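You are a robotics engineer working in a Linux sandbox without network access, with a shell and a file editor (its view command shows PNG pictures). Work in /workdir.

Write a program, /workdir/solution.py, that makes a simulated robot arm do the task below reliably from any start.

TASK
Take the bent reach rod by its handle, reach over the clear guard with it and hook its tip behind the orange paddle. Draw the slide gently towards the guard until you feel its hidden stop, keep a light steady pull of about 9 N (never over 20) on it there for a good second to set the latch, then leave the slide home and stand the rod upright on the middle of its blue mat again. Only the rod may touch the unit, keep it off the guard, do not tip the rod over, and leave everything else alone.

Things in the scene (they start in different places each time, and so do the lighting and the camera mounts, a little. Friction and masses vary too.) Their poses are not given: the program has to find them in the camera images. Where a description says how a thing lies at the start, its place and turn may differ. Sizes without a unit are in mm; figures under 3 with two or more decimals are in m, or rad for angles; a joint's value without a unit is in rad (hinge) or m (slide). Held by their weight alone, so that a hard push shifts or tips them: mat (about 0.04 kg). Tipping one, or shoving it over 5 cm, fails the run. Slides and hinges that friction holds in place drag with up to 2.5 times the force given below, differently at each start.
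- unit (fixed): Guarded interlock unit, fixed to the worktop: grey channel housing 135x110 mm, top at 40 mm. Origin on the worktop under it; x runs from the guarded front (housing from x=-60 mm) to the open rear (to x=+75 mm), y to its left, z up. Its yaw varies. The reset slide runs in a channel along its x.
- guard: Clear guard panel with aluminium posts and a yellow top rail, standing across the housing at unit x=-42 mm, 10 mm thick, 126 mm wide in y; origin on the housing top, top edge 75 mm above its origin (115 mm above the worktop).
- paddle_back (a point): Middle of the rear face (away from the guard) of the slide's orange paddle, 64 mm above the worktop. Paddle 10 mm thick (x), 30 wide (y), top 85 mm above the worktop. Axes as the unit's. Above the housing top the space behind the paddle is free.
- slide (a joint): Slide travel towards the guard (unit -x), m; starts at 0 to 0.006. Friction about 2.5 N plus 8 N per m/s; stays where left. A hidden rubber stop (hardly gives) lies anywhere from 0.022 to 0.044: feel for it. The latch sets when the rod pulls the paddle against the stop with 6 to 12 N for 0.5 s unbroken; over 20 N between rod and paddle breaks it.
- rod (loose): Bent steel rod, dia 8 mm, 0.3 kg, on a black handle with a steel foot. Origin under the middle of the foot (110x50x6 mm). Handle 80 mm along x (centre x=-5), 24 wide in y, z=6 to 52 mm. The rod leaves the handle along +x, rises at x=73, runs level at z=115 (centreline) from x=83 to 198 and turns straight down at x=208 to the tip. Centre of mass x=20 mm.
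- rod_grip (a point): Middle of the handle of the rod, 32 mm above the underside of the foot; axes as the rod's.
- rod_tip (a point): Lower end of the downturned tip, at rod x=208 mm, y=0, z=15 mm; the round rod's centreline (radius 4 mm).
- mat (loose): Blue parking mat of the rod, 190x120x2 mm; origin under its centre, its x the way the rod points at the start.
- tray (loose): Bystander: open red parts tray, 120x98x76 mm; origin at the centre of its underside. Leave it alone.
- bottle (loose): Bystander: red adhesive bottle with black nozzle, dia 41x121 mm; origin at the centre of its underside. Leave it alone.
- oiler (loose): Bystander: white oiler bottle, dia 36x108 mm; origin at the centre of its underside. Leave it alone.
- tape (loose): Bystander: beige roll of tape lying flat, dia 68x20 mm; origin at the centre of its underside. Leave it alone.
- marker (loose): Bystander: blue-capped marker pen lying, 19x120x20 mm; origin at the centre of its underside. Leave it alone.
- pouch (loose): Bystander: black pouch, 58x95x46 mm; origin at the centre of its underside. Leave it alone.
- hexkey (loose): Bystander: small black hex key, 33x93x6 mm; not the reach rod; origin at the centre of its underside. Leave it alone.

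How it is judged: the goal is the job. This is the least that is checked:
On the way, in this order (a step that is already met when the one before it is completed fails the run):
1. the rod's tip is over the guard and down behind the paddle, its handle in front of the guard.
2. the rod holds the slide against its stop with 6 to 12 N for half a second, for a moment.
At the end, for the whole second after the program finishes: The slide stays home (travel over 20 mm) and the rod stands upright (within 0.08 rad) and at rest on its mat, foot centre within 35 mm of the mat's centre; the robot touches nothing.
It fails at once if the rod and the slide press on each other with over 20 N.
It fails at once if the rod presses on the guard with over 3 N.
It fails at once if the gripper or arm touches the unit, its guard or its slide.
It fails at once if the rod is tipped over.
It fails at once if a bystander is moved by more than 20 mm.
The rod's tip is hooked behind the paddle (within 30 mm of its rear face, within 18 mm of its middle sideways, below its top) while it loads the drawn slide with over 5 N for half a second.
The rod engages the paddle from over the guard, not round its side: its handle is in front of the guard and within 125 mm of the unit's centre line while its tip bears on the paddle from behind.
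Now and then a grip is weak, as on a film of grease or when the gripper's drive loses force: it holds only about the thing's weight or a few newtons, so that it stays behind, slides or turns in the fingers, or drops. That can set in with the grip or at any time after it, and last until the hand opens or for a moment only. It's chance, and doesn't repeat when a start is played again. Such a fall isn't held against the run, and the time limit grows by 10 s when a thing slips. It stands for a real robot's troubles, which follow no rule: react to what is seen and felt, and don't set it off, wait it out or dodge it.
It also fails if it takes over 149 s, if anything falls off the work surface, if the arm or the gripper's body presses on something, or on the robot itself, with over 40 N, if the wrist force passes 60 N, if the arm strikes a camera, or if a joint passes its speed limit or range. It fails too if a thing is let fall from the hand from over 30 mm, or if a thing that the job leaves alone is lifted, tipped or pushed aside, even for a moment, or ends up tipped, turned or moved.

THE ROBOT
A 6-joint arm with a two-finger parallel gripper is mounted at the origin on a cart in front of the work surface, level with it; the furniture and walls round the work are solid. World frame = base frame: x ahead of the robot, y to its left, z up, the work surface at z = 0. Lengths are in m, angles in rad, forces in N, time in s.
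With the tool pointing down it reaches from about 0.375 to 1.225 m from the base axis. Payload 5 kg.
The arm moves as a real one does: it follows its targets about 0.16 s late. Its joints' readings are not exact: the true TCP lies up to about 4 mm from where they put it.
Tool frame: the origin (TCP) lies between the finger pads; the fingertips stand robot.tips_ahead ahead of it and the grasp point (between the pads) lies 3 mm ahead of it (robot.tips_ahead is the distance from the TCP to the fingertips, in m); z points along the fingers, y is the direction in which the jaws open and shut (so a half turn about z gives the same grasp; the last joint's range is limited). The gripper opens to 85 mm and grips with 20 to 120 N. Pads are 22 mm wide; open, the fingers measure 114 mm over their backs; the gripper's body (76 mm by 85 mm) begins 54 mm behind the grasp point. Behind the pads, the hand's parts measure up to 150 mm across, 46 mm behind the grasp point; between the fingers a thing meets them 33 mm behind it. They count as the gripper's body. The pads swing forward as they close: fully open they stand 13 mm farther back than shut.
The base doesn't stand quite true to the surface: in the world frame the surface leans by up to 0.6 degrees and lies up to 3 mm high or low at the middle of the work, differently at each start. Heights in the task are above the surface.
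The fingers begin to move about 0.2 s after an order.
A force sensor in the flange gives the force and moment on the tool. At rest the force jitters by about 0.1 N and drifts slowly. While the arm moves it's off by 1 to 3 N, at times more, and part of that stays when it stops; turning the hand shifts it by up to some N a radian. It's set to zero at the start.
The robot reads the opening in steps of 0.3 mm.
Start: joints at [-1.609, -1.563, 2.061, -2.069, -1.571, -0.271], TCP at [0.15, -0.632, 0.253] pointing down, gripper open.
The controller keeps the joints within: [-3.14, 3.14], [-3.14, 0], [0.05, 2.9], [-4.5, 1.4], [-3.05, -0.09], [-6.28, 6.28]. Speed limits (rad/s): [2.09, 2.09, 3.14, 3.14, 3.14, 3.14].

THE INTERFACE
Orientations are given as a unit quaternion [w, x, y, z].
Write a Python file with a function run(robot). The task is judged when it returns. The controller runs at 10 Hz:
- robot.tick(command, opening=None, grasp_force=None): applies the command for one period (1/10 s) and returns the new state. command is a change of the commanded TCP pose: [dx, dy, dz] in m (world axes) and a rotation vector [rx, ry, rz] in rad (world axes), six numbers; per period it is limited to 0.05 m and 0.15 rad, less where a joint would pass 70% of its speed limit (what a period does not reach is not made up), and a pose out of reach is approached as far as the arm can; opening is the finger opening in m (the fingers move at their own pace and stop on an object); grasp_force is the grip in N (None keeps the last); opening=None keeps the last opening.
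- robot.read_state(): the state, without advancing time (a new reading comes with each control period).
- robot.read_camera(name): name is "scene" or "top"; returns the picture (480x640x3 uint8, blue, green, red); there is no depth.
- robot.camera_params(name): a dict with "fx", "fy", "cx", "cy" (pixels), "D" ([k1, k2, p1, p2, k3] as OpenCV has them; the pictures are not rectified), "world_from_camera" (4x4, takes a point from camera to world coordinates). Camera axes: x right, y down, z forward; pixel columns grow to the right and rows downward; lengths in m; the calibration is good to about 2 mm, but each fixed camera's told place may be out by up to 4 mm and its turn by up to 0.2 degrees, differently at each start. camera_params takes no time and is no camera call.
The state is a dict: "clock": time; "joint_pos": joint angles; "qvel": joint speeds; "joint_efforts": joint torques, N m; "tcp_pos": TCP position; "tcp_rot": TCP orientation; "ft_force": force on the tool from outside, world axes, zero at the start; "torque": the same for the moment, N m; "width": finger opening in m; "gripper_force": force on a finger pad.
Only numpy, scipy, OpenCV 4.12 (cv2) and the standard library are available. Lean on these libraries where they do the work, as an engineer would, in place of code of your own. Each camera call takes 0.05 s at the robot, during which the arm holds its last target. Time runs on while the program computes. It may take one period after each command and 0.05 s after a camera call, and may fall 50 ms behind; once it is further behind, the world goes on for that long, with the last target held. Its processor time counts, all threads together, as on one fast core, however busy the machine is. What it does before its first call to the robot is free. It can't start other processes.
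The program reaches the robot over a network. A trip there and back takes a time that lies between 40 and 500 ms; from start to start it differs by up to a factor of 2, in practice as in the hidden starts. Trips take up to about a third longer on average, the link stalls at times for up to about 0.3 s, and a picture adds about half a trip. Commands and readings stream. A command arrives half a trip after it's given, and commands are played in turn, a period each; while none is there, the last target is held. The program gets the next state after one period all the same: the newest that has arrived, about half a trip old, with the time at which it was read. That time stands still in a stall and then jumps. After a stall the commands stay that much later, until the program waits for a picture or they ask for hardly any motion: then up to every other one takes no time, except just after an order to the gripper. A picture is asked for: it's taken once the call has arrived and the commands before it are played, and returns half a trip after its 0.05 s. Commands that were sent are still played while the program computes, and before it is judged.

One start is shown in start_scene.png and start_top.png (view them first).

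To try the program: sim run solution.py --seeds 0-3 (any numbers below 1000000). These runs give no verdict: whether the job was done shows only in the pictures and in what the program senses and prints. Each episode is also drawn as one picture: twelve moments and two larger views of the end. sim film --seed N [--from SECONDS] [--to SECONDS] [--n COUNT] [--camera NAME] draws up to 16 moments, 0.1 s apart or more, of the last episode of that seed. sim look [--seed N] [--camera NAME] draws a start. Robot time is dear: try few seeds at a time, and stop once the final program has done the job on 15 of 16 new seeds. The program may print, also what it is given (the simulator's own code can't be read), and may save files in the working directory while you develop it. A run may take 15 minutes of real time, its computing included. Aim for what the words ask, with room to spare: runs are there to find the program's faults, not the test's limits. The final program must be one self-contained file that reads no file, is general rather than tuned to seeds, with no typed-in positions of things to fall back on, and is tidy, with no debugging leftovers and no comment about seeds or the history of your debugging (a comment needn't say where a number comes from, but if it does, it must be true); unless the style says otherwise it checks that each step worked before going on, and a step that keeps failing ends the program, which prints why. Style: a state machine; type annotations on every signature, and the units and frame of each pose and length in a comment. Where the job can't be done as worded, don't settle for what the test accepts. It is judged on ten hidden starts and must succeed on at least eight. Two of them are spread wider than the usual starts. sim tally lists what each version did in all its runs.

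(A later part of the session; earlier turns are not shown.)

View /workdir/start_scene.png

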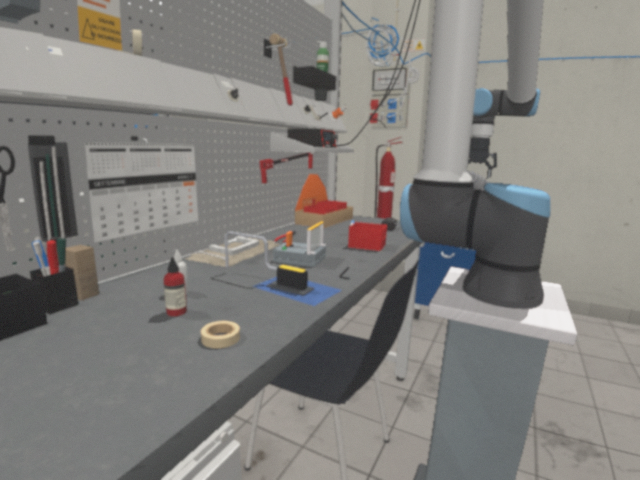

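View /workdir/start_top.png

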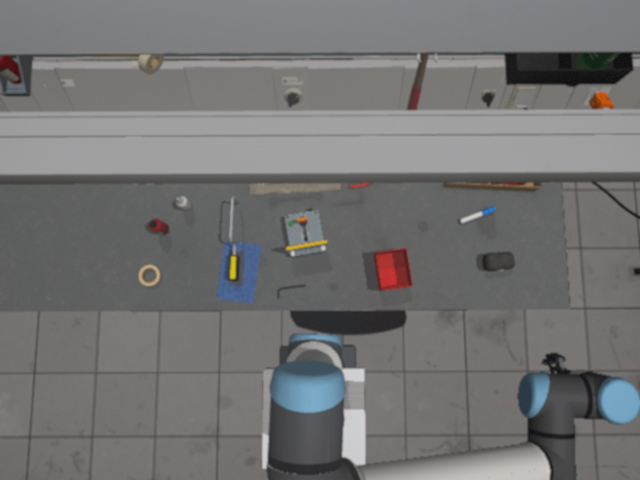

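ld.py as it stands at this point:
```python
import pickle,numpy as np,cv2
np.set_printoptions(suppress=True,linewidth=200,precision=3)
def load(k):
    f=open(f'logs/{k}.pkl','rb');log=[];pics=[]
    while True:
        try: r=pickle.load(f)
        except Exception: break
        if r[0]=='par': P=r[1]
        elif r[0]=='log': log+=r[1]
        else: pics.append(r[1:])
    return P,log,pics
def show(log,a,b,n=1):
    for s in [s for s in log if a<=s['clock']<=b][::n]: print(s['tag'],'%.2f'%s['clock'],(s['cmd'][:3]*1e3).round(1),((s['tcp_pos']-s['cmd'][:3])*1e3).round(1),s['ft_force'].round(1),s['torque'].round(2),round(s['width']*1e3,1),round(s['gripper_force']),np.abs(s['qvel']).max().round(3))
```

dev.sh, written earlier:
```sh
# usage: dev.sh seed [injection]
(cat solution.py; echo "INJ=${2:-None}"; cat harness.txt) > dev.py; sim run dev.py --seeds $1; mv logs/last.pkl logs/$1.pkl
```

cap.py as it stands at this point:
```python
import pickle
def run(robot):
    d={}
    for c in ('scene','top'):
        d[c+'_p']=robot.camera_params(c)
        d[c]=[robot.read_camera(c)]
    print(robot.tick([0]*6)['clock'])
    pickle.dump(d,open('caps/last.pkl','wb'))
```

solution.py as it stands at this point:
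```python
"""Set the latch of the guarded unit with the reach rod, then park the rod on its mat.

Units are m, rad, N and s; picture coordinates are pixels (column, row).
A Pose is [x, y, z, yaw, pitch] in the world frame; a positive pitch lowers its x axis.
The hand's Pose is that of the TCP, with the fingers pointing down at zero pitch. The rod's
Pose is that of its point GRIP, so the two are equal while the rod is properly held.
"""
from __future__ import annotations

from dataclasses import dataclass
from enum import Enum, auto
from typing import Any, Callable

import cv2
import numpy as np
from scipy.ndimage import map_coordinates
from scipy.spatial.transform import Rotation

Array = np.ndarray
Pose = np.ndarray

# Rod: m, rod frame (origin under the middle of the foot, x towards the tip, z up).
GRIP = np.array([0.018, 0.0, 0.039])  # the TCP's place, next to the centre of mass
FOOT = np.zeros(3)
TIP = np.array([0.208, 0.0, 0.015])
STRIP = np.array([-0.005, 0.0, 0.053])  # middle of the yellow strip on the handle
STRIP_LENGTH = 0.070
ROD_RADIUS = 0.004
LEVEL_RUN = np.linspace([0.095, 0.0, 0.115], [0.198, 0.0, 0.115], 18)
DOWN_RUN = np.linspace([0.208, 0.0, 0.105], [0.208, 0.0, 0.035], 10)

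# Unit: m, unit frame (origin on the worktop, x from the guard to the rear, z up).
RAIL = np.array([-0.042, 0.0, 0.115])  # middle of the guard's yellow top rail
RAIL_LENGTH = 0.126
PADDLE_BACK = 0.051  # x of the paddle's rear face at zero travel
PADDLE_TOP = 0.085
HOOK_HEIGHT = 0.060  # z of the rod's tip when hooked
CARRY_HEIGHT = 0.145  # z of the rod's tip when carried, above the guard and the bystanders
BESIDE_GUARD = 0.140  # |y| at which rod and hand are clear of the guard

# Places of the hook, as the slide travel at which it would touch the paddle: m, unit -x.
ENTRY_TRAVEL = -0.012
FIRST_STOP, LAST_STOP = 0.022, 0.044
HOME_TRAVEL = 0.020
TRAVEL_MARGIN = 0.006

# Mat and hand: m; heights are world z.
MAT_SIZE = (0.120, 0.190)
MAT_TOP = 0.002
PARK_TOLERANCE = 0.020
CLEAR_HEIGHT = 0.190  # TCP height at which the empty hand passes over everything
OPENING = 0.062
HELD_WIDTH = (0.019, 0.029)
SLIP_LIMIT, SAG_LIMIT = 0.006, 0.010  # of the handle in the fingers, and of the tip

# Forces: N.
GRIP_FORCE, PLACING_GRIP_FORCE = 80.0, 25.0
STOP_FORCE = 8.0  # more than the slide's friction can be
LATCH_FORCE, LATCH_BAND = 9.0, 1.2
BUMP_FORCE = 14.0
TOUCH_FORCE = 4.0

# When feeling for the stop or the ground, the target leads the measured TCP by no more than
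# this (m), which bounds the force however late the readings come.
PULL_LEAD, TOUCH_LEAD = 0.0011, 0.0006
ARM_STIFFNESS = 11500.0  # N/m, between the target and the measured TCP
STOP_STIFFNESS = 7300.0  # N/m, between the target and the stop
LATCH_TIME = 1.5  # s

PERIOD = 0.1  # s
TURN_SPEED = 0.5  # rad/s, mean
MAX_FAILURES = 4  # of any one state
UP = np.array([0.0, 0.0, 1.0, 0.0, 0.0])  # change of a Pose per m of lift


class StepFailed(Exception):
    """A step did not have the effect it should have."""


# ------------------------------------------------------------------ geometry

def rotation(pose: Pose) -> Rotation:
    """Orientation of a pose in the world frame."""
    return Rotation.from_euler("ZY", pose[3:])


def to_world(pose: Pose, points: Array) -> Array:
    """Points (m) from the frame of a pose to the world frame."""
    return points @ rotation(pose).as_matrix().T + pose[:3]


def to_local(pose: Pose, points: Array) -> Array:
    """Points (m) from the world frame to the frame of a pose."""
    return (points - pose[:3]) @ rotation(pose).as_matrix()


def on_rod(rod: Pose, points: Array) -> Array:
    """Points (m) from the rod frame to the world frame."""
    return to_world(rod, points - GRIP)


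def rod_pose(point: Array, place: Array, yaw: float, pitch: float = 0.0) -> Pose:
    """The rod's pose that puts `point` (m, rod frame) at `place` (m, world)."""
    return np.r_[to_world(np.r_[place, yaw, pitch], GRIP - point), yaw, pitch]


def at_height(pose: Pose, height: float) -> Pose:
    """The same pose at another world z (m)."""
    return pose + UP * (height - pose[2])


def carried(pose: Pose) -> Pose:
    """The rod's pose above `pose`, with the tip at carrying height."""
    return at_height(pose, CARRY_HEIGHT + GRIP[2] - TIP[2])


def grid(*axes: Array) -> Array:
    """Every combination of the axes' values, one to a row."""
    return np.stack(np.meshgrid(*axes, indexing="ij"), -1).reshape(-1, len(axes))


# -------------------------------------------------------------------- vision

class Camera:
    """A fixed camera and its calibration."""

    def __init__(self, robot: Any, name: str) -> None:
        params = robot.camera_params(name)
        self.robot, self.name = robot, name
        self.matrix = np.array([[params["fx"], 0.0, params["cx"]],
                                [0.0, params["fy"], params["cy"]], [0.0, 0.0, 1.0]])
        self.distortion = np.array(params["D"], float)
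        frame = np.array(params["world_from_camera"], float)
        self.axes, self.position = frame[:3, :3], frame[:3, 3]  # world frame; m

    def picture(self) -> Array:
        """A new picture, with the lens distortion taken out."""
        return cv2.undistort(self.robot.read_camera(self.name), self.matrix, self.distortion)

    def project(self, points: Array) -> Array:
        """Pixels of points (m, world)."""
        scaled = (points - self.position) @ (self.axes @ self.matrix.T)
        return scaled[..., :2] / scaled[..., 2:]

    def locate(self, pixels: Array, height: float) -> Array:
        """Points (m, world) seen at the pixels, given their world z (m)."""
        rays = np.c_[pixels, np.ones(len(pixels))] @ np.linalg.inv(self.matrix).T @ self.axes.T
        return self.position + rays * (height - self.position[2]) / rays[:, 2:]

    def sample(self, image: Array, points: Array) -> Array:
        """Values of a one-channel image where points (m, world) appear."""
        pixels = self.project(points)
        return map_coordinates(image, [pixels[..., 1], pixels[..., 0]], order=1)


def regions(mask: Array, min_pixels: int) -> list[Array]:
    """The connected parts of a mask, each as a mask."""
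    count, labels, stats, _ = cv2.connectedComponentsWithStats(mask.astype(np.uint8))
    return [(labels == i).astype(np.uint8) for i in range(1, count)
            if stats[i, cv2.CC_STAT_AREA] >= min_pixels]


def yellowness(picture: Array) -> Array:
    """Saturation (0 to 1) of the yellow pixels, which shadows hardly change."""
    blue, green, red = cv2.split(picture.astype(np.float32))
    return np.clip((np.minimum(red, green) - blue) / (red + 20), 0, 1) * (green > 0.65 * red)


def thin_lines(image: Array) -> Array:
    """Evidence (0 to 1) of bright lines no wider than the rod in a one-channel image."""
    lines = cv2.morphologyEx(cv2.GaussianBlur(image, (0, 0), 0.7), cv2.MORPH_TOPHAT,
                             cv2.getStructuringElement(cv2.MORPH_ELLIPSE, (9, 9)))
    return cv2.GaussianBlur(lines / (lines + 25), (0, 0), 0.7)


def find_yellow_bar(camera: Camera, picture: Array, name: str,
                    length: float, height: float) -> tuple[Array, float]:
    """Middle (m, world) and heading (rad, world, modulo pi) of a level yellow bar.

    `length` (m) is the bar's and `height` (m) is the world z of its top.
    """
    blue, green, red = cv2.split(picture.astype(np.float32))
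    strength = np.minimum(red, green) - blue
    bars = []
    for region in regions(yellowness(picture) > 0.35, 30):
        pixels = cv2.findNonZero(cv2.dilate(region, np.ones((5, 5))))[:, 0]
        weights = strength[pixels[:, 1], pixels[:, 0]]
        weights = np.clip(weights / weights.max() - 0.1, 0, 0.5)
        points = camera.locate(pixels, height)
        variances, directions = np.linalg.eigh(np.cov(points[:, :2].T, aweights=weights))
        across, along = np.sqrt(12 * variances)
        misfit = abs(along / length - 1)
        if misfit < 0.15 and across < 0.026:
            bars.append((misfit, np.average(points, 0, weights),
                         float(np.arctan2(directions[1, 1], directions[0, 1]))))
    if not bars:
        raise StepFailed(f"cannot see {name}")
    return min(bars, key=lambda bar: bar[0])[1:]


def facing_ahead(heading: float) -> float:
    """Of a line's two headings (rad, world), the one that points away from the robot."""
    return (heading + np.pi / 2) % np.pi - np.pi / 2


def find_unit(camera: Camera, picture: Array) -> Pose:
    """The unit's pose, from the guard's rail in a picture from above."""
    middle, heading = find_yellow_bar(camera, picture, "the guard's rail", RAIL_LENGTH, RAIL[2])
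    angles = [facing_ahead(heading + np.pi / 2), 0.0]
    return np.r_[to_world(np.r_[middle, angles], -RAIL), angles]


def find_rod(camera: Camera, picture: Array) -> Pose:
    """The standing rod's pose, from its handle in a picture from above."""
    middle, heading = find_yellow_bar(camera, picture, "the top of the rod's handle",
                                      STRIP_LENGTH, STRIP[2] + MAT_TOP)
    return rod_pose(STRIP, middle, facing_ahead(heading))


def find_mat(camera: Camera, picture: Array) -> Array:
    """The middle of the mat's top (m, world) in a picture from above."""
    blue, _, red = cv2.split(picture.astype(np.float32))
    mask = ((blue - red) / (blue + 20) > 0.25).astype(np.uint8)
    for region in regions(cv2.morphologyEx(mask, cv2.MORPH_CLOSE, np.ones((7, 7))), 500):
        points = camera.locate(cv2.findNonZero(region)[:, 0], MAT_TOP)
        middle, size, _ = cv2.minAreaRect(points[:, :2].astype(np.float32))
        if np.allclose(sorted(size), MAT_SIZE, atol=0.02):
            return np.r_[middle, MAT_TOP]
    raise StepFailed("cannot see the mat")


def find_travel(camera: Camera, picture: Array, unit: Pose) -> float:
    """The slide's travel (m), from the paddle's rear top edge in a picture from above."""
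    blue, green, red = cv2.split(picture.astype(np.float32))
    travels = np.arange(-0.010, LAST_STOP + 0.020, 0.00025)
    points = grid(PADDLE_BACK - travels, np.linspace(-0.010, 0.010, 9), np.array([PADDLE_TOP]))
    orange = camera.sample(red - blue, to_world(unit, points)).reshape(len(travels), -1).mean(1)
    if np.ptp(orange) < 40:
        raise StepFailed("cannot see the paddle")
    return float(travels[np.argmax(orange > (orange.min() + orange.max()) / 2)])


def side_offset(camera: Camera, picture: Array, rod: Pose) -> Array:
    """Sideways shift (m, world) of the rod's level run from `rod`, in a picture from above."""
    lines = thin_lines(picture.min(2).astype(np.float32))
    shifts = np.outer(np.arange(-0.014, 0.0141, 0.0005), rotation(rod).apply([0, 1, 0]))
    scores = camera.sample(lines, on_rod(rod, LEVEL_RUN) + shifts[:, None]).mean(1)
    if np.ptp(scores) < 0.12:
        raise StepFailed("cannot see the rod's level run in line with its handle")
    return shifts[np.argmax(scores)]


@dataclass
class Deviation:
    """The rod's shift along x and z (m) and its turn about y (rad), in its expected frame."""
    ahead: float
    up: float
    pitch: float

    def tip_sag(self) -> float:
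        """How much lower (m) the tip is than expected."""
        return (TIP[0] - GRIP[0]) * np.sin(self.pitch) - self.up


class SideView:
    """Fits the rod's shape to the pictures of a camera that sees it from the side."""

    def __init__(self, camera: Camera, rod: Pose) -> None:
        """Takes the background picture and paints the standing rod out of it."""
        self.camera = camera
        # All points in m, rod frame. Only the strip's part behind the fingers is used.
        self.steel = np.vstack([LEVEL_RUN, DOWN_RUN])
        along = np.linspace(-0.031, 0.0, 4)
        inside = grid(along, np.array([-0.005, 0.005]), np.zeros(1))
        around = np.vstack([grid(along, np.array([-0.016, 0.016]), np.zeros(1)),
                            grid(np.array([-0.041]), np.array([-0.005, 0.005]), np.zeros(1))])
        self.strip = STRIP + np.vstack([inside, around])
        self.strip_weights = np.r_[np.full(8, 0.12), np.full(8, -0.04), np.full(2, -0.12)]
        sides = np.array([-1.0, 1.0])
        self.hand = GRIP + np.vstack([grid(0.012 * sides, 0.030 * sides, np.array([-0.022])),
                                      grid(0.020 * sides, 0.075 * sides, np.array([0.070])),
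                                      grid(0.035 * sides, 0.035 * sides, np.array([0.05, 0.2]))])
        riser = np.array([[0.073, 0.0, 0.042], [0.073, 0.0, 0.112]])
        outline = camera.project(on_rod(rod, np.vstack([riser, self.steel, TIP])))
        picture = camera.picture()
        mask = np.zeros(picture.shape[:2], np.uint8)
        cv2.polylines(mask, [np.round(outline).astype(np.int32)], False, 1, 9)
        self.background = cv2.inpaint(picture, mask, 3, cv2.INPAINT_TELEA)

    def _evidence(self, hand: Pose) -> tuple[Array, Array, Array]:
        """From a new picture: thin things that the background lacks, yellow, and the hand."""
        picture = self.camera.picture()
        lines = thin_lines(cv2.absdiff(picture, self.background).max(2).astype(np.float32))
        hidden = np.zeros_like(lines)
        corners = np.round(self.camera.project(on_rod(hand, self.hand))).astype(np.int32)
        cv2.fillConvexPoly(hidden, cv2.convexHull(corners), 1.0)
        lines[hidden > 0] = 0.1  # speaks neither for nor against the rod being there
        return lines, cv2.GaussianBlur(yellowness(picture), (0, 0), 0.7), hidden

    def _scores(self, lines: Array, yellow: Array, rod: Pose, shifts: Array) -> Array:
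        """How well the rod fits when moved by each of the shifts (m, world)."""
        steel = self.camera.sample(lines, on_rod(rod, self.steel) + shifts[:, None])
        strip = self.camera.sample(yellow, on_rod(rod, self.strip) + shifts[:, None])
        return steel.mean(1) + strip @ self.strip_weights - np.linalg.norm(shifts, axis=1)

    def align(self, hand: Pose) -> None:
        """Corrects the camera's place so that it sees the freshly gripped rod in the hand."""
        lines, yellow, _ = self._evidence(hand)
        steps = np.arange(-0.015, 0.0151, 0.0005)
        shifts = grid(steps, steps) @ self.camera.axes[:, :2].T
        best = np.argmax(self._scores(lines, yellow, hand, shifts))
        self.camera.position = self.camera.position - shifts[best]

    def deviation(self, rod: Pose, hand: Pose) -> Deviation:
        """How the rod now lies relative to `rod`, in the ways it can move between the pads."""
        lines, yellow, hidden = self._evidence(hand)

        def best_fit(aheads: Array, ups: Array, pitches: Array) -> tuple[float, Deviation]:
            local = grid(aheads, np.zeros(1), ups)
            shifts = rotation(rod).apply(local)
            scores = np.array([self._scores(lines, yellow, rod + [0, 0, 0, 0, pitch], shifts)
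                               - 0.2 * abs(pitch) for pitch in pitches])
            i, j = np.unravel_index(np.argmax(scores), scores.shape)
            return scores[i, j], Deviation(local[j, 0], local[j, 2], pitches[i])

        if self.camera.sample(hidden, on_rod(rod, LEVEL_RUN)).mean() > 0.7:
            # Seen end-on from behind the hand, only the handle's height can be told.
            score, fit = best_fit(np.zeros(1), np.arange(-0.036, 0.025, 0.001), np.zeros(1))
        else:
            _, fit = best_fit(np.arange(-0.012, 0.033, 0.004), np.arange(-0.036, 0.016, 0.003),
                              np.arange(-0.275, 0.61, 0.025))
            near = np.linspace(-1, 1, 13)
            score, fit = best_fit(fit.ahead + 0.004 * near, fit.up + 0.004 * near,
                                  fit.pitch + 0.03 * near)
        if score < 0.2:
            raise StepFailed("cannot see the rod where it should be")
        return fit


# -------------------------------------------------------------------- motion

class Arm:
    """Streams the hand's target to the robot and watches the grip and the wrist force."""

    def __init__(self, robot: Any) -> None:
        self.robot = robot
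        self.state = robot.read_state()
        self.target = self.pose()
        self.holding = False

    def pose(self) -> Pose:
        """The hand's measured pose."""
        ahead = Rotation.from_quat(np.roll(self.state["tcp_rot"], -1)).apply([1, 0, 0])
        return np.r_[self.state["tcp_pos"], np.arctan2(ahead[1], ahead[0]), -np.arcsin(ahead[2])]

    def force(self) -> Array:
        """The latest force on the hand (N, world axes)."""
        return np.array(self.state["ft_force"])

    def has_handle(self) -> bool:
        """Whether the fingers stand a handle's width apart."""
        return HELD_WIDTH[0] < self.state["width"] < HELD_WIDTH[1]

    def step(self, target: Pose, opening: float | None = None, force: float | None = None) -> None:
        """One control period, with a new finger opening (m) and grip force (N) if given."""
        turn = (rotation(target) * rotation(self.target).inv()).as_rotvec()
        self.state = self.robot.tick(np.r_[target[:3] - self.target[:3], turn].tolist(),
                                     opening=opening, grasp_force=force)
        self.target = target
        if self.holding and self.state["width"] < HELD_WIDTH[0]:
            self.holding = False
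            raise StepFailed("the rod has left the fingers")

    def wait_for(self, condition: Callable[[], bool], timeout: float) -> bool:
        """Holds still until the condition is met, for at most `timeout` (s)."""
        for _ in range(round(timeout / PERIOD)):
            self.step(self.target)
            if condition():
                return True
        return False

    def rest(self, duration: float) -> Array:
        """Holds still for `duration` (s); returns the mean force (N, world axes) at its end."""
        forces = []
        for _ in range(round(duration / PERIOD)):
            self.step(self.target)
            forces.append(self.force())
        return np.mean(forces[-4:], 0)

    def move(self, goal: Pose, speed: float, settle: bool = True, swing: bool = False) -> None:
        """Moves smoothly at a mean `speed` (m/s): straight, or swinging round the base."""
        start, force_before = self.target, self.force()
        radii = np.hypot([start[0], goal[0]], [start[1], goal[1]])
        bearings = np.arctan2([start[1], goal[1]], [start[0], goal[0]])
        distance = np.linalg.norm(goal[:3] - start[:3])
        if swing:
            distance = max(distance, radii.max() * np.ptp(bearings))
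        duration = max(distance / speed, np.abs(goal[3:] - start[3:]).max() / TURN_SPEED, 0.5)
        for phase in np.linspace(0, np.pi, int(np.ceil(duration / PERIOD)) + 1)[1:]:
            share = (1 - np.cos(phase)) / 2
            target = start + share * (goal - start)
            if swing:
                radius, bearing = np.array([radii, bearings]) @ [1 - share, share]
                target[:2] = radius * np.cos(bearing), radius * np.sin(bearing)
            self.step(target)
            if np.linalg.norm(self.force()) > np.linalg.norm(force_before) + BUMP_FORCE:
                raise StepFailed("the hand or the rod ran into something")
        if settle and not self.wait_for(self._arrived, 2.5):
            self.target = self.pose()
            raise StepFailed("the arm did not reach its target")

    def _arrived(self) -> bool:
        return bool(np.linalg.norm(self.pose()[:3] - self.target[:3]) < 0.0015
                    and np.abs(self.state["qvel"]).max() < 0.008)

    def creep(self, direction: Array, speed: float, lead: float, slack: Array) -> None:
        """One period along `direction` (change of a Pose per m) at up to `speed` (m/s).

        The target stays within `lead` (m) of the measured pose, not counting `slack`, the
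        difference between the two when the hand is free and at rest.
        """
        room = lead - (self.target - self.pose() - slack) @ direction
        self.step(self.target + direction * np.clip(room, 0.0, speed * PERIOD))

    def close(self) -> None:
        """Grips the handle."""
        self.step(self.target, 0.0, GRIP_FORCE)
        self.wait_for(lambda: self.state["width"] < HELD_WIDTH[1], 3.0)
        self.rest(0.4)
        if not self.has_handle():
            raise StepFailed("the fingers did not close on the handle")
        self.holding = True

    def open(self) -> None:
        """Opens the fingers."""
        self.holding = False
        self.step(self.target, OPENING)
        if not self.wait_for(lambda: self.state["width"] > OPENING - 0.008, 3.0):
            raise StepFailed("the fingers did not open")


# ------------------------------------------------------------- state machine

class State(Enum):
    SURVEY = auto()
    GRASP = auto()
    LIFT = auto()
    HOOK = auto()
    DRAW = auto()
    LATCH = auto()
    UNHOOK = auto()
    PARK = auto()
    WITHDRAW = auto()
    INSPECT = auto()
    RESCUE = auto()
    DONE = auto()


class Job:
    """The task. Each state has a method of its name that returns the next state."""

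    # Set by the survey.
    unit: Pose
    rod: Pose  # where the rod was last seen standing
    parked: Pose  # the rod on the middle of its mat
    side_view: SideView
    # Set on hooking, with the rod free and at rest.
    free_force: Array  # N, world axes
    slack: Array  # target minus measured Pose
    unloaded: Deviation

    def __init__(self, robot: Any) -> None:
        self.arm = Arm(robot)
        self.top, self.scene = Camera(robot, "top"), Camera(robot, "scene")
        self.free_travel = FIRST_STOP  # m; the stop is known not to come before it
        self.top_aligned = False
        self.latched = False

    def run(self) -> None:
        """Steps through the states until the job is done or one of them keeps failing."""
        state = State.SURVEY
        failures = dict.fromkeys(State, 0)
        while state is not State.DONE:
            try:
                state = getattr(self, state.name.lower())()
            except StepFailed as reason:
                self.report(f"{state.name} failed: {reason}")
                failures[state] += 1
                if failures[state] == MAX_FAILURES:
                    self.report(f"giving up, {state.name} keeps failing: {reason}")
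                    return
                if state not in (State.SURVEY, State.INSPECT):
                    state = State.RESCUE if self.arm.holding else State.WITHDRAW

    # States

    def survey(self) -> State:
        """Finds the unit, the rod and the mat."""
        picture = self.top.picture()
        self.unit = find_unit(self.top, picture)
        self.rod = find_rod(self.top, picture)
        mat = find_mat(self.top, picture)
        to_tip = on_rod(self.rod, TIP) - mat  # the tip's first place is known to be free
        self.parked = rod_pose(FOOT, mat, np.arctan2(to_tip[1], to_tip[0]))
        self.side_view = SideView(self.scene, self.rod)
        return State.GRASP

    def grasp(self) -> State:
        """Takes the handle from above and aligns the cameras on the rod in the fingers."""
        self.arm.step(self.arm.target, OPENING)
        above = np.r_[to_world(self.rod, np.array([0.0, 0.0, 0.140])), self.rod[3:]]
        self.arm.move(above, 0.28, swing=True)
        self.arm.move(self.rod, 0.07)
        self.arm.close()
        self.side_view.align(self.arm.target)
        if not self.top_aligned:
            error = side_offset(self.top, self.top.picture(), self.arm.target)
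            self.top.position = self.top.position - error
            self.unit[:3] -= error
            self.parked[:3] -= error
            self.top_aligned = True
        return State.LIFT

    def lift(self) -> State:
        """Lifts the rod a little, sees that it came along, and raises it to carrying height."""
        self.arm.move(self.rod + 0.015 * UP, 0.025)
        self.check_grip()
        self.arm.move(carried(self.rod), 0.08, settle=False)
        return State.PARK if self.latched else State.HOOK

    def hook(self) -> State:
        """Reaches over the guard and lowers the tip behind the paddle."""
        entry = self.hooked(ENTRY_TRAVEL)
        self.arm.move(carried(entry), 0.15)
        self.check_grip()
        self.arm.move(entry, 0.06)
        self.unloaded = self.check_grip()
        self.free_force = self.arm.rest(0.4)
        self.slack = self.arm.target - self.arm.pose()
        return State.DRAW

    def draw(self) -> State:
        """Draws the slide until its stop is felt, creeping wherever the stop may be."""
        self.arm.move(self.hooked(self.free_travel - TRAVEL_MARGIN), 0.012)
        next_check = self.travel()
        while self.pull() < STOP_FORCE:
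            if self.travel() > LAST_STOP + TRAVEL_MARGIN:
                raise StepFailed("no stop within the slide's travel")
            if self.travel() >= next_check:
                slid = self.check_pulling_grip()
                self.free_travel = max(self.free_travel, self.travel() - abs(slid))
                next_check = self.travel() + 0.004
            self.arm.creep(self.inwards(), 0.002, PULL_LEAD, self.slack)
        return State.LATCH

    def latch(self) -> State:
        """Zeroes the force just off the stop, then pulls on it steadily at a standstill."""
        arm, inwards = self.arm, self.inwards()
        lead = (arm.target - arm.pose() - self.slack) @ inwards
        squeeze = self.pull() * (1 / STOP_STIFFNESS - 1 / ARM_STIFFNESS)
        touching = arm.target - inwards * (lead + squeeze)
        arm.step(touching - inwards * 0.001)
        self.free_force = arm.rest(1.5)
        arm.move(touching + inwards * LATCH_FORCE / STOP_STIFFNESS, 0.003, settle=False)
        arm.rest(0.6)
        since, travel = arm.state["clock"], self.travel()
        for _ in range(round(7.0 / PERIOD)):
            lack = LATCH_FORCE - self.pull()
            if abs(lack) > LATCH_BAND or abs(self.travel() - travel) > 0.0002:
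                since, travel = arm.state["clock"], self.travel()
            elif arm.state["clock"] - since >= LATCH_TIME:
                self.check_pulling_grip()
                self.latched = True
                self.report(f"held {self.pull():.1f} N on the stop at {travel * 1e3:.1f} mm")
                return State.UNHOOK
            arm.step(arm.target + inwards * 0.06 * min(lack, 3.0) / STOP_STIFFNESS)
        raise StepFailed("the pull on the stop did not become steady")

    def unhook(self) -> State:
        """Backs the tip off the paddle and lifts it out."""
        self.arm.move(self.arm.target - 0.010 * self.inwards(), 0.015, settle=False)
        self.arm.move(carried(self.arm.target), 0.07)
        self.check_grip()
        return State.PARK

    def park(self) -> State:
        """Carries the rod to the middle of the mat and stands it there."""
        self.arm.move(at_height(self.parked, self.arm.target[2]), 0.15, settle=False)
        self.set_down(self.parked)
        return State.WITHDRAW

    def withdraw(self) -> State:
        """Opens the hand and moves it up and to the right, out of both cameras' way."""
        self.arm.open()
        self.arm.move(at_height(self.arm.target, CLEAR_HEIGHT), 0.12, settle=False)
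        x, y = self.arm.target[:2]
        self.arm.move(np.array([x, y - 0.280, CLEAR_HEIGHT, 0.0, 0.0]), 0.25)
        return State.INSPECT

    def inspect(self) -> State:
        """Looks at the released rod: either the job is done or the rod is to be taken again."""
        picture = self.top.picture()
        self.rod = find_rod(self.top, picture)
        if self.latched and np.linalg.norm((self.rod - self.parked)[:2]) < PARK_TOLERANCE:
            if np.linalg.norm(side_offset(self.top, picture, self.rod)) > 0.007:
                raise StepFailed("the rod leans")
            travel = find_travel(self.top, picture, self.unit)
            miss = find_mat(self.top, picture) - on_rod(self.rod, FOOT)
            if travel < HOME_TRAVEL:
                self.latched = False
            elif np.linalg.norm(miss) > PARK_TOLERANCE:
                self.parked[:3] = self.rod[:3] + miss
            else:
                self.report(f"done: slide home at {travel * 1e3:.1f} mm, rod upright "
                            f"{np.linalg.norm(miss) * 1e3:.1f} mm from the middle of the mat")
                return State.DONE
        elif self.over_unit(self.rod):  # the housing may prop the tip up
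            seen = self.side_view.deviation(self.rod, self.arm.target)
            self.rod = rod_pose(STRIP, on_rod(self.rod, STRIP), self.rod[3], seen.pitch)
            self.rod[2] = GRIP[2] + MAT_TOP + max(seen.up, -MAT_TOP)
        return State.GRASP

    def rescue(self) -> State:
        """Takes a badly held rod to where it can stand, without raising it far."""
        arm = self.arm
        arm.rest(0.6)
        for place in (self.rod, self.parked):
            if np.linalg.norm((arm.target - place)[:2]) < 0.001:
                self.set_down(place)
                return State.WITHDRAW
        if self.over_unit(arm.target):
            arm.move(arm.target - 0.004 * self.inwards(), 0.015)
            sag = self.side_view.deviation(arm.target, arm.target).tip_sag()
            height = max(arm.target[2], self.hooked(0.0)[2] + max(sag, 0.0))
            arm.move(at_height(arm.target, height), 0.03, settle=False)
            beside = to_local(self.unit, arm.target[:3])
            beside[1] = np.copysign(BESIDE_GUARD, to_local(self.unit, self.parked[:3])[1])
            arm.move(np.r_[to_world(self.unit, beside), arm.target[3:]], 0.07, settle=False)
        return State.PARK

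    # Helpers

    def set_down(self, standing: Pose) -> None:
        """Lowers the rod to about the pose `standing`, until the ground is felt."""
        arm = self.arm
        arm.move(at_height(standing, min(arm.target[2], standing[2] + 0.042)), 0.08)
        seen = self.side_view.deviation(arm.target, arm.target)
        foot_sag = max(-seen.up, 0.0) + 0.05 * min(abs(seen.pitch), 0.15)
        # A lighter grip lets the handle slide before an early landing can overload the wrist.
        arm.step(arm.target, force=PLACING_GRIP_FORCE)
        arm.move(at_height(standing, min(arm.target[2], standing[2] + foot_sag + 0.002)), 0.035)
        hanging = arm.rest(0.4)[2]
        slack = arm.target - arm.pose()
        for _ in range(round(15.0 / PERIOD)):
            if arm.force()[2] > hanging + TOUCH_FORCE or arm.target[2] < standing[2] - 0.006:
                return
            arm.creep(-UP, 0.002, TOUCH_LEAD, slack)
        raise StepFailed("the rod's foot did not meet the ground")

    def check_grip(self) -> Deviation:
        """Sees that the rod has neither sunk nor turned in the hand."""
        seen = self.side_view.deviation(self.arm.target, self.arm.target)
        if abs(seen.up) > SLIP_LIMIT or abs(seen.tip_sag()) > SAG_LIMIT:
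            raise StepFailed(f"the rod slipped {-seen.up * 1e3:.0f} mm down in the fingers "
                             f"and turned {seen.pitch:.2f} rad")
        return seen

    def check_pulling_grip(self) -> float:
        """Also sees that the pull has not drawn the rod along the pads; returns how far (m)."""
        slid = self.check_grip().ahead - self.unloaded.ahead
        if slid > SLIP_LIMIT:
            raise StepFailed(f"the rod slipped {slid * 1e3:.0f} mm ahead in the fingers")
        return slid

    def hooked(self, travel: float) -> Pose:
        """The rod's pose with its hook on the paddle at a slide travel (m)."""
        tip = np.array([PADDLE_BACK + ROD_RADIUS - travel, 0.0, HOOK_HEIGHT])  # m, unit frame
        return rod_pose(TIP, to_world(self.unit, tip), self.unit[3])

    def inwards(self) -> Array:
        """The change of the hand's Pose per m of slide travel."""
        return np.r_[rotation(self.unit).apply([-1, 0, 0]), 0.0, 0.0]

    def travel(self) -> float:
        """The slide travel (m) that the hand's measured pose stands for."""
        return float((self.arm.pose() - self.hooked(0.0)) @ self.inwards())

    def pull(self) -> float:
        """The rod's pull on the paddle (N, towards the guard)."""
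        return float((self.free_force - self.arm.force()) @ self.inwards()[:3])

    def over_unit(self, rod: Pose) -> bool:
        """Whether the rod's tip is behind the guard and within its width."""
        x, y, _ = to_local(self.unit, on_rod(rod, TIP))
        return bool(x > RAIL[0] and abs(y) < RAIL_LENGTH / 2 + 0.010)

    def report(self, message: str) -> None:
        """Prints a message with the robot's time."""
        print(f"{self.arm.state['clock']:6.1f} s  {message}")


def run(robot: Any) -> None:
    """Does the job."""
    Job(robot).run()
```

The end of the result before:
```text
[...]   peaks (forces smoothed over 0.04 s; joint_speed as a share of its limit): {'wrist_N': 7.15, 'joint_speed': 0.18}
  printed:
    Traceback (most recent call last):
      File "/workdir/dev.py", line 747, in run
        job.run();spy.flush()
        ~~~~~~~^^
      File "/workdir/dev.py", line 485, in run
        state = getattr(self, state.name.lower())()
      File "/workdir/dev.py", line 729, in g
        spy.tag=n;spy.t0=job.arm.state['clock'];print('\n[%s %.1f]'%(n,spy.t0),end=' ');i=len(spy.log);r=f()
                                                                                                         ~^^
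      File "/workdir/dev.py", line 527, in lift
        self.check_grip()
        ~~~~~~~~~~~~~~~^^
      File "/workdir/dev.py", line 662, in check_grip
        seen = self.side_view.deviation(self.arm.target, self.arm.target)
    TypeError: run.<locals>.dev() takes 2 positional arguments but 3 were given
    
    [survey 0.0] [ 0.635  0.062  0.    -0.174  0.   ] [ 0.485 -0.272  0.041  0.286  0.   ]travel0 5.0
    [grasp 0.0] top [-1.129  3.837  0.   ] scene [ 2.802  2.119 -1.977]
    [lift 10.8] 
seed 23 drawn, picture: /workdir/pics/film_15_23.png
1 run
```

```bash
cd /workdir; cat > ed.py <<'E'
s=open('solution.py').read()
def rep(a,b):
    global s
    assert s.count(a)==1,a
    s=s.replace(a,b)
def between(a,b,new):
    global s
    i=s.index(a);j=s.index(b,i);s=s[:i]+new+s[j:]
def save(): open('solution.py','w').write(s)
E
sed -i 's/def dev(s,r)/def dev(s,*r)/; s/d=dv(s,r)/d=dv(s,*r)/' harness.txt
python3 - <<'E'
from ed import *
rep('PADDLE_BACK = 0.051','PADDLE_BACK = 0.050')
rep('TRAVEL_MARGIN = 0.006','TRAVEL_MARGIN = 0.007')
rep('    unloaded: Deviation\n','')
rep('self.unloaded = self.check_grip()','self.check_grip()')
rep('''                slid = self.check_pulling_grip()
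                self.free_travel = max(self.free_travel, self.travel() - abs(slid))
                next_check = self.travel() + 0.004''','''                self.check_slide()
                next_check = self.travel() + 0.006''')
rep('self.check_pulling_grip()','self.check_slide()')
rep('def check_grip(self) -> Deviation','def check_grip(self) -> None')
between('        return seen\n\n    def check_pull','    def hooked(self','''
    def check_slide(self) -> None:
        """Sees that the grip holds and that the paddle keeps up with the hand."""
        self.check_grip()
        seen = find_travel(self.top, self.top.picture(), self.unit)
        self.free_travel = max(self.free_travel, min(seen, self.travel()))
        lag = (self.arm.target - self.hooked(seen)) @ self.inwards()
        if lag > TRAVEL_MARGIN:
            raise StepFailed(f"the paddle has stayed {lag * 1e3:.0f} mm behind the hand")

''')
save()
h=open('harness.txt').read()
h=h.replace("    job.run()","""    global find_travel
    ft=find_travel
    def find_travel(*a):
        t=ft(*a)
        if spy.tag in('draw','latch'): print('lag%.1f'%((job.arm.target-job.hooked(t))@job.inwards()*1e3),end=' ')
        return t
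    job.run()""").replace("def run(robot):\n","def run(robot):\n    global find_travel\n").replace("    global find_travel\n    ft=","    ft=")
open('harness.txt','w').write(h)
E
sh dev.sh 2 | tee o.txt; grep -q Traceback o.txt || { sh dev.sh 20; sh dev.sh 23; }
```

```text
seed 2: ran (60.51 s)
  peaks (forces smoothed over 0.04 s; joint_speed as a share of its limit): {'wrist_N': 11.04, 'joint_speed': 0.41}
  printed:
    
    [survey 0.0] [ 0.625 -0.003  0.    -0.181  0.   ] [ 0.507  0.232  0.041 -0.757  0.   ]travel0 1.3
    [grasp 0.0] top [-3.09  -3.272  0.   ] scene [ 1.391 -1.519  7.746]
    [lift 10.0] (0 0 0.000) 
    [hook 14.3] (-1 1 -0.015) (-1 1 -0.020) 
    [draw 20.2] (-1 1 -0.020) lag-1.5 (1 1 -0.015) lag-1.4 (-1 2 -0.020) lag-1.4 contact<0.6 median 3.8 max 9.1
    [latch 37.0] (0 2 -0.015) lag-0.6   41.6 s  held 8.9 N on the stop at 28.6 mm
    contact<28.6 median 6.8 max 9.5
    [unhook 41.6] (0 2 -0.015) 
    [park 45.3] (0 0 0.000) 
    [withdraw 54.1] 
    [inspect 58.5]   58.5 s  done: slide home at 29.3 mm, rod upright 1.9 mm from the middle of the mat
    [ 0.501  0.234  0.041 -0.788  0.   ]
seed 2 drawn, picture: /workdir/pics/film_16_2.png
1 run
seed 20: ran (80.47 s)
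  peaks (forces smoothed over 0.04 s; joint_speed as a share of its limit): {'wrist_N': 13.9, 'joint_speed': 0.37}
  printed:
    
    [survey 0.0] [ 0.571 -0.091  0.     0.008  0.   ] [ 0.455  0.246  0.041 -0.29   0.   ]travel0 4.0
    [grasp 0.0] top [1.857 6.229 0.   ] scene [4.087 1.827 2.053]
    [lift 11.5] (0 1 -0.015) 
    [hook 16.9] (-2 1 -0.020) (-2 2 -0.020) 
    [draw 24.4] (-1 2 -0.025) lag0.2 (0 2 -0.025) lag0.9 (0 2 -0.025) lag0.5 (-2 2 -0.025) lag0.4 contact<5.0 median 3.7 max 8.9
    [latch 52.7] (-1 2 -0.025) lag0.6   58.5 s  held 8.7 N on the stop at 35.5 mm
    contact<35.5 median 9.0 max 13.0
    [unhook 58.5] (-1 1 -0.020) 
    [park 62.9] (-1 1 -0.005) 
    [withdraw 73.6] 
    [inspect 78.1]   78.1 s  done: slide home at 34.8 mm, rod upright 1.1 mm from the middle of the mat
    [ 0.473  0.253  0.041 -0.32   0.   ]
seed 20 drawn, picture: /workdir/pics/film_17_20.png
1 run
seed 23: ran (78.45 s)
  peaks (forces smoothed over 0.04 s; joint_speed as a share of its limit): {'wrist_N': 11.35, 'joint_speed': 0.23}
  printed:
    
    [survey 0.0] [ 0.635  0.062  0.    -0.174  0.   ] [ 0.485 -0.272  0.041  0.286  0.   ]travel0 4.0
    [grasp 0.0] top [-1.129  3.837  0.   ] scene [ 2.802  2.119 -1.977]
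    [lift 10.8] (-2 -2 -0.020) 
    [hook 16.2] (3 -1 -0.015) (2 -1 -0.020) 
    [draw 24.0] (4 -1 -0.015) lag2.5 (4 -1 -0.020) lag2.7 (3 -1 -0.020) lag3.0 contact<7.8 median 3.1 max 8.6
    [latch 48.6] (5 0 -0.020) lag3.7   53.4 s  held 8.7 N on the stop at 32.3 mm
    contact<32.3 median 7.6 max 10.3
    [unhook 53.4] (5 -1 -0.020) 
    [park 57.9] (1 -1 -0.010) 
    [withdraw 71.6] 
    [inspect 76.0]   76.0 s  done: slide home at 29.5 mm, rod upright 1.0 mm from the middle of the mat
    [ 0.48  -0.274  0.041  0.304  0.   ]
seed 23 drawn, picture: /workdir/pics/film_18_23.png
1 run
```

View /workdir/pics/film_18_23.png

```bash
cd /workdir; python3 -c "
from ld import *
P,log,pics=load(20);show(log,51.5,60,2);P,log,pics=load(23);show(log,61,73,4)"; sh dev.sh 14 "('draw',12,0.035,0.5)"
```

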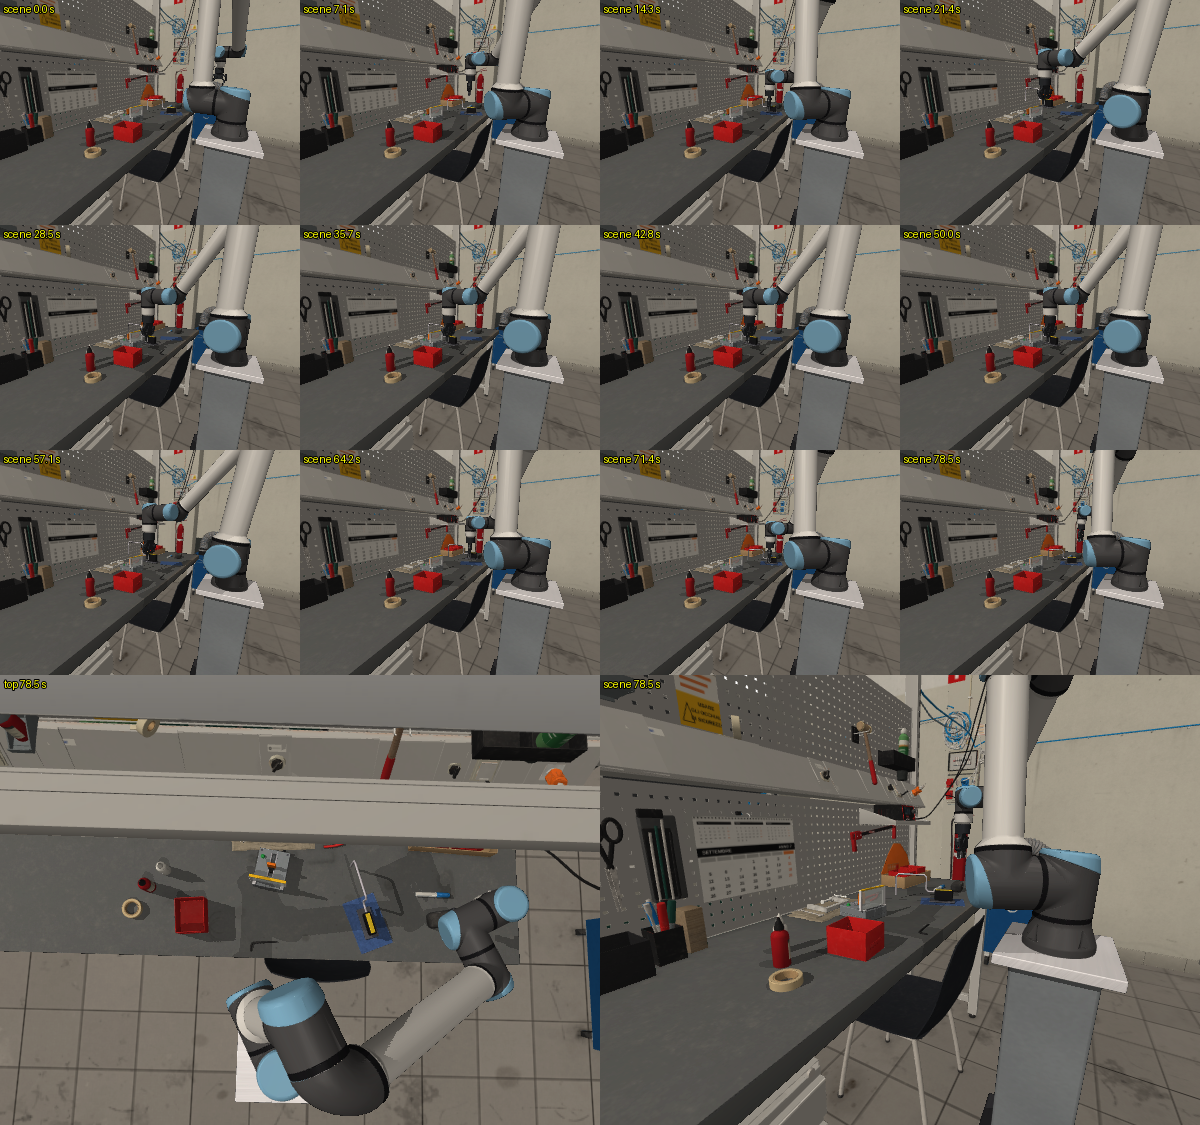

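```text
draw 51.54 [401.9 -86.5  84. ] [ 0.5  0.  -0. ] [ 1.2 -3.9 -3.8] [-0.09 -0.83 -0.06] 23.1 78 0.003
draw 51.72 [401.5 -86.5  84. ] [ 0.8  0.  -0. ] [ 1.  -3.8 -3.8] [-0.1  -0.82 -0.05] 23.1 78 0.001
draw 51.95 [401.5 -86.5  84. ] [ 0.7  0.  -0. ] [ 1.5 -3.9 -4. ] [-0.09 -0.84 -0.05] 23.1 78 0.003
draw 52.14 [401.3 -86.5  84. ] [ 0.6  0.  -0. ] [ 1.2 -3.9 -3.7] [-0.1  -0.83 -0.06] 23.1 78 0.005
draw 52.35 [401.  -86.5  84. ] [ 0.8 -0.   0.1] [ 4.1 -3.9 -4.3] [-0.03 -1.5  -0.02] 23.1 78 0.002
draw 52.53 [400.8 -86.5  84. ] [ 0.9 -0.   0.1] [ 4.5 -3.6 -4.6] [-0.02 -1.65 -0.01] 23.1 78 0.001
draw 52.73 [400.8 -86.5  84. ] [ 0.8 -0.   0.2] [ 6.3 -3.5 -4.9] [ 0.02 -2.08 -0.  ] 23.1 78 0.003
latch 52.92 [403.3 -86.5  84. ] [-1.8 -0.1  0.3] [ 8.7 -3.1 -5.5] [ 0.05 -2.68  0.02] 23.1 78 0.002
latch 53.16 [403.3 -86.5  84. ] [-1.8 -0.2  0.3] [ 9.1 -3.3 -5.1] [ 0.07 -2.85  0.04] 23.1 78 0.001
latch 53.35 [403.3 -86.5  84. ] [-1.8 -0.1  0.3] [ 7.3 -3.  -4.8] [ 0.04 -2.37  0.02] 23.1 78 0.013
latch 53.54 [403.3 -86.5  84. ] [-0.6  0.1 -0.2] [-2.9 -3.2 -3.6] [-0.04  0.04 -0.04] 23.1 79 0.012
latch 53.73 [403.3 -86.5  84. ] [-0.2  0.1 -0.2] [-3.  -3.5 -3.4] [-0.04  0.05 -0.04] 23.1 79 0.001
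latch 53.96 [403.3 -86.5  84. ] [-0.2  0.1 -0.2] [-3.1 -3.4 -3.4] [-0.04  0.05 -0.04] 23.1 79 0.001
latch 54.15 [403.3 -86.5  84. ] [-0.2  0.2 -0.2] [-3.  -3.4 -3.5] [-0.04  0.05 -0.04] 23.1 79 0.001
latch 54.34 [403.3 -86.5  84. ] [-0.2  0.2 -0.2] [-2.9 -3.3 -3.3] [-0.04  0.05 -0.04] 23.1 79 0.002
latch 54.55 [403.2 -86.5  84. ] [-0.1  0.2 -0.2] [-3.1 -3.5 -3.5] [-0.04  0.05 -0.03] 23.1 79 0.001
latch 54.74 [402.6 -86.5  84. ] [ 0.5  0.1 -0.2] [-3.  -3.3 -3.3] [-0.04  0.05 -0.03] 23.1 79 0.001
latch 54.96 [401.7 -86.5  84. ] [ 1.4  0.2 -0.2] [-3.3 -3.3 -3.4] [-0.03  0.05 -0.04] 23.1 79 0.001
latch 55.16 [401.1 -86.5  84. ] [ 1.8  0.1 -0.2] [-2.8 -3.3 -3.3] [-0.04  0.05 -0.04] 23.1 79 0.005
latch 55.36 [401.  -86.5  84. ] [ 1.2  0.2 -0.2] [-2.9 -3.5 -3.2] [-0.04  0.04 -0.02] 23.1 79 0.01
latch 55.56 [401.  -86.5  84. ] [0.7 0.  0. ] [ 3.6 -3.2 -4.6] [ 0.05 -1.46  0.02] 23.1 79 0.008
latch 55.76 [401.  -86.5  84. ] [ 0.5 -0.1  0.2] [ 7.1 -3.2 -5.1] [ 0.09 -2.36  0.04] 23.1 78 0.003
latch 55.94 [401.  -86.5  84. ] [ 0.5 -0.1  0.2] [ 7.7 -2.9 -5.3] [ 0.12 -2.5   0.06] 23.1 78 0.001
latch 56.14 [401.1 -86.5  84. ] [ 0.5 -0.1  0.3] [ 7.7 -2.9 -5.4] [ 0.13 -2.51  0.06] 23.1 78 0.001
latch 56.34 [401.1 -86.5  84. ] [ 0.4 -0.1  0.3] [ 7.8 -3.  -5.4] [ 0.11 -2.52  0.06] 23.1 78 0.001
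latch 56.53 [401.1 -86.5  84. ] [ 0.4 -0.1  0.3] [ 7.6 -3.  -5.3] [ 0.12 -2.49  0.07] 23.1 78 0.001
latch 56.75 [401.1 -86.5  84. ] [ 0.4 -0.1  0.2] [ 7.4 -2.9 -5.2] [ 0.13 -2.42  0.07] 23.1 78 0.001
latch 56.93 [401.2 -86.5  84. ] [ 0.4 -0.1  0.2] [ 7.3 -2.9 -5.1] [ 0.13 -2.37  0.07] 23.1 78 0.001
latch 57.14 [401.2 -86.5  84. ] [ 0.4 -0.1  0.2] [ 6.9 -2.7 -5.1] [ 0.15 -2.32  0.08] 23.1 78 0.001
latch 57.36 [401.2 -86.5  84. ] [ 0.4 -0.1  0.2] [ 6.3 -2.9 -5.1] [ 0.14 -2.24  0.08] 23.1 78 0.0
latch 57.56 [401.2 -86.5  84. ] [ 0.4 -0.   0.2] [ 6.2 -3.  -5.1] [ 0.13 -2.18  0.07] 23.1 78 0.0
latch 57.75 [401.2 -86.5  84. ] [ 0.4 -0.   0.2] [ 6.  -2.9 -5. ] [ 0.11 -2.13  0.07] 23.1 78 0.001
latch 57.95 [401.2 -86.5  84. ] [ 0.4 -0.   0.2] [ 5.9 -3.  -4.8] [ 0.12 -2.09  0.07] 23.1 78 0.0
latch 58.15 [401.2 -86.5  84. ] [ 0.4 -0.   0.2] [ 5.8 -3.1 -4.7] [ 0.11 -2.07  0.05] 23.1 78 0.002
latch 58.33 [401.2 -86.5  84. ] [ 0.4 -0.   0.2] [ 5.7 -2.9 -4.8] [ 0.11 -2.06  0.06] 23.1 78 0.001
park 61.03 [ 480.5 -261.4  169. ] [-0.5 89.1 -0.2] [-5.5  3.2 -2.6] [-0.08  0.01  0.15] 23.1 79 0.596
park 61.43 [ 480.6 -274.4  167.3] [-0.3 33.5  1.5] [-5.5  1.7 -2.7] [-0.12  0.    0.15] 23.1 79 0.349
park 61.84 [ 480.6 -274.4  132.1] [-0.1  2.  36.6] [-5.3  3.  -3.2] [-0.1   0.01  0.15] 23.1 79 0.059
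park 62.23 [ 480.6 -274.4   89.8] [-0.   0.1 61.2] [-4.6  2.8 -3.9] [-0.02  0.01  0.15] 23.1 79 0.228
park 62.64 [ 480.6 -274.4   83. ] [-0.1  0.1 22.2] [-4.4  2.8 -3.7] [-0.03  0.01  0.15] 23.1 79 0.258
park 63.02 [ 480.6 -274.4   83. ] [-0.2  0.2  0.4] [-4.6  3.  -2.9] [-0.03  0.01  0.15] 23.1 79 0.026
park 64.25 [ 480.6 -274.4   82.2] [-0.2  0.2  0.6] [-5.2  2.7 -3.4] [-0.03  0.01  0.16] 23.1 79 0.001
park 64.61 [ 480.6 -274.4   66.6] [-0.2  0.2 16.1] [-5.1  2.7 -3.2] [-0.03  0.    0.15] 23.1 79 0.002
park 65.05 [ 480.6 -274.4   47.9] [-0.1  0.1 26. ] [-5.6  2.4 -3.2] [-0.02  0.01  0.15] 23.1 79 0.113
park 65.45 [ 480.6 -274.4   44.8] [-0.2  0.2  9.7] [-4.5  2.2 -3.5] [-0.03  0.01  0.14] 23.1 79 0.116
park 65.84 [ 480.6 -274.4   44.8] [-0.2  0.2  0.1] [-4.9  2.5 -3.2] [-0.02  0.    0.14] 23.1 79 0.013
park 66.23 [ 480.6 -274.4   44.8] [-0.2  0.2 -0.2] [-5.   2.7 -3. ] [-0.02  0.    0.15] 23.1 79 0.001
park 66.64 [ 480.6 -274.4   44.4] [-0.2  0.2  0.2] [-4.9  2.7 -3.1] [-0.02  0.01  0.15] 23.1 79 0.002
park 67.05 [ 480.6 -274.4   44.2] [-0.2  0.2  0.3] [-4.7  2.5 -3.1] [-0.02  0.01  0.14] 23.1 79 0.003
park 67.43 [ 480.6 -274.4   43.8] [-0.2  0.2  0.2] [-5.   2.6 -3.4] [-0.03  0.01  0.14] 23.1 79 0.001
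park 67.82 [ 480.6 -274.4   43.6] [-0.2  0.2  0.3] [-4.9  2.7 -3.3] [-0.03  0.    0.14] 23.1 79 0.002
park 68.25 [ 480.6 -274.4   43.2] [-0.2  0.2  0.2] [-5.   2.7 -3.4] [-0.03 -0.    0.15] 23.1 79 0.002
park 68.64 [ 480.6 -274.4   43. ] [-0.2  0.2  0.3] [-4.9  2.7 -3.5] [-0.04  0.    0.15] 23.1 79 0.002
park 69.01 [ 480.6 -274.4   42.6] [-0.2  0.2  0.3] [-5.1  2.7 -3.4] [-0.03  0.01  0.15] 23.1 79 0.001
park 69.41 [ 480.6 -274.4   42.4] [-0.2  0.2  0.3] [-4.9  2.5 -3.2] [-0.03  0.01  0.15] 23.1 79 0.002
park 69.85 [ 480.6 -274.4   42.1] [-0.2  0.2  0.2] [-5.1  2.6 -3.4] [-0.04  0.    0.15] 23.1 79 0.002
park 70.25 [ 480.6 -274.4   41.8] [-0.2  0.2  0.3] [-4.8  2.7 -3.5] [-0.04  0.    0.15] 23.1 79 0.002
park 70.64 [ 480.6 -274.4   41.5] [-0.2  0.2  0.2] [-5.1  2.6 -3.4] [-0.03  0.    0.15] 23.1 79 0.001
park 71.04 [ 480.6 -274.4   41.2] [-0.2  0.2  0.3] [-5.5  2.5 -3.3] [-0.03  0.    0.16] 23.1 79 0.002
park 71.42 [ 480.6 -274.4   40.9] [-0.1  0.1  0.3] [-5.4  2.8 -0.4] [0.06 0.1  0.15] 23.1 79 0.001
withdraw 71.83 [ 480.6 -274.4   40.8] [ 0.  -0.   0.4] [-6.2  3.6  3.7] [0.21 0.29 0.13] 23.1 79 0.002
withdraw 72.23 [ 480.6 -274.4   40.8] [ 0.2 -0.2  0.3] [-7.2  4.7  8.9] [0.45 0.57 0.12] 23.1 80 0.001
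withdraw 72.66 [ 480.6 -274.4   40.8] [-0.  0. -0.] [-4.8  2.3  0.3] [-0.01 -0.03  0.16] 61.3 0 0.001
seed 14: ran (113.15 s)
  peaks (forces smoothed over 0.04 s; joint_speed as a share of its limit): {'wrist_N': 12.58, 'joint_speed': 0.38}
  printed:
    
    [survey 0.0] [ 0.565  0.078 -0.     0.159  0.   ] [ 0.5   -0.184  0.041  0.292  0.   ]travel0 1.8
    [grasp 0.0] top [ 0.576 -1.915  0.   ] scene [-0.388 -0.341  0.483]
    [lift 9.6] (1 -2 -0.020) 
    [hook 14.2] (3 -2 0.000) (4 -2 -0.015) 
    [draw 20.5] (3 -1 -0.020) lag0.5 (4 -2 -0.020) lag0.6    INJECT 32.5417
      33.9 s  DRAW failed: the rod has left the fingers
    
    [withdraw 33.9] 
    [inspect 37.7] (3 -2 -0.045) [ 0.417  0.054  0.039  0.161 -0.045]
    [grasp 37.7] top [ 0.576 -1.915  0.   ] scene [-3.34  -2.252  1.422]
    [lift 44.8] (0 -2 0.050)   46.8 s  LIFT failed: the rod slipped 2 mm down in the fingers and turned 0.05 rad
    
    [rescue 46.8] (0 -2 0.050) 
    [withdraw 52.2] 
    [inspect 56.2] (-3 -1 -0.045) [ 0.419  0.056  0.04   0.156 -0.045]
    [grasp 56.2] top [ 0.576 -1.915  0.   ] scene [-2.809 -2.197  2.405]
    [lift 63.5] (0 -1 -0.005) 
    [hook 67.6] (-1 -2 0.010) (-1 -1 -0.005) 
    [draw 72.7] (-1 -1 -0.005) lag-9.7 (-1 -1 -0.005) lag-3.1 (0 -1 -0.005) lag-0.5 contact<24.3 median 0.2 max 8.9
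    [latch 89.4] (0 0 -0.005) lag0.1   93.9 s  held 9.1 N on the stop at 29.9 mm
    contact<29.9 median 6.4 max 10.7
    [unhook 93.9] (-1 -1 -0.005) 
    [park 97.8] (-1 -2 0.000) 
    [withdraw 107.0] 
    [inspect 111.0]  111.0 s  done: slide home at 29.8 mm, rod upright 3.7 mm from the middle of the mat
    [ 0.498 -0.199  0.041  0.343  0.   ]
seed 14 drawn, picture: /workdir/pics/film_19_14.png
1 run
```

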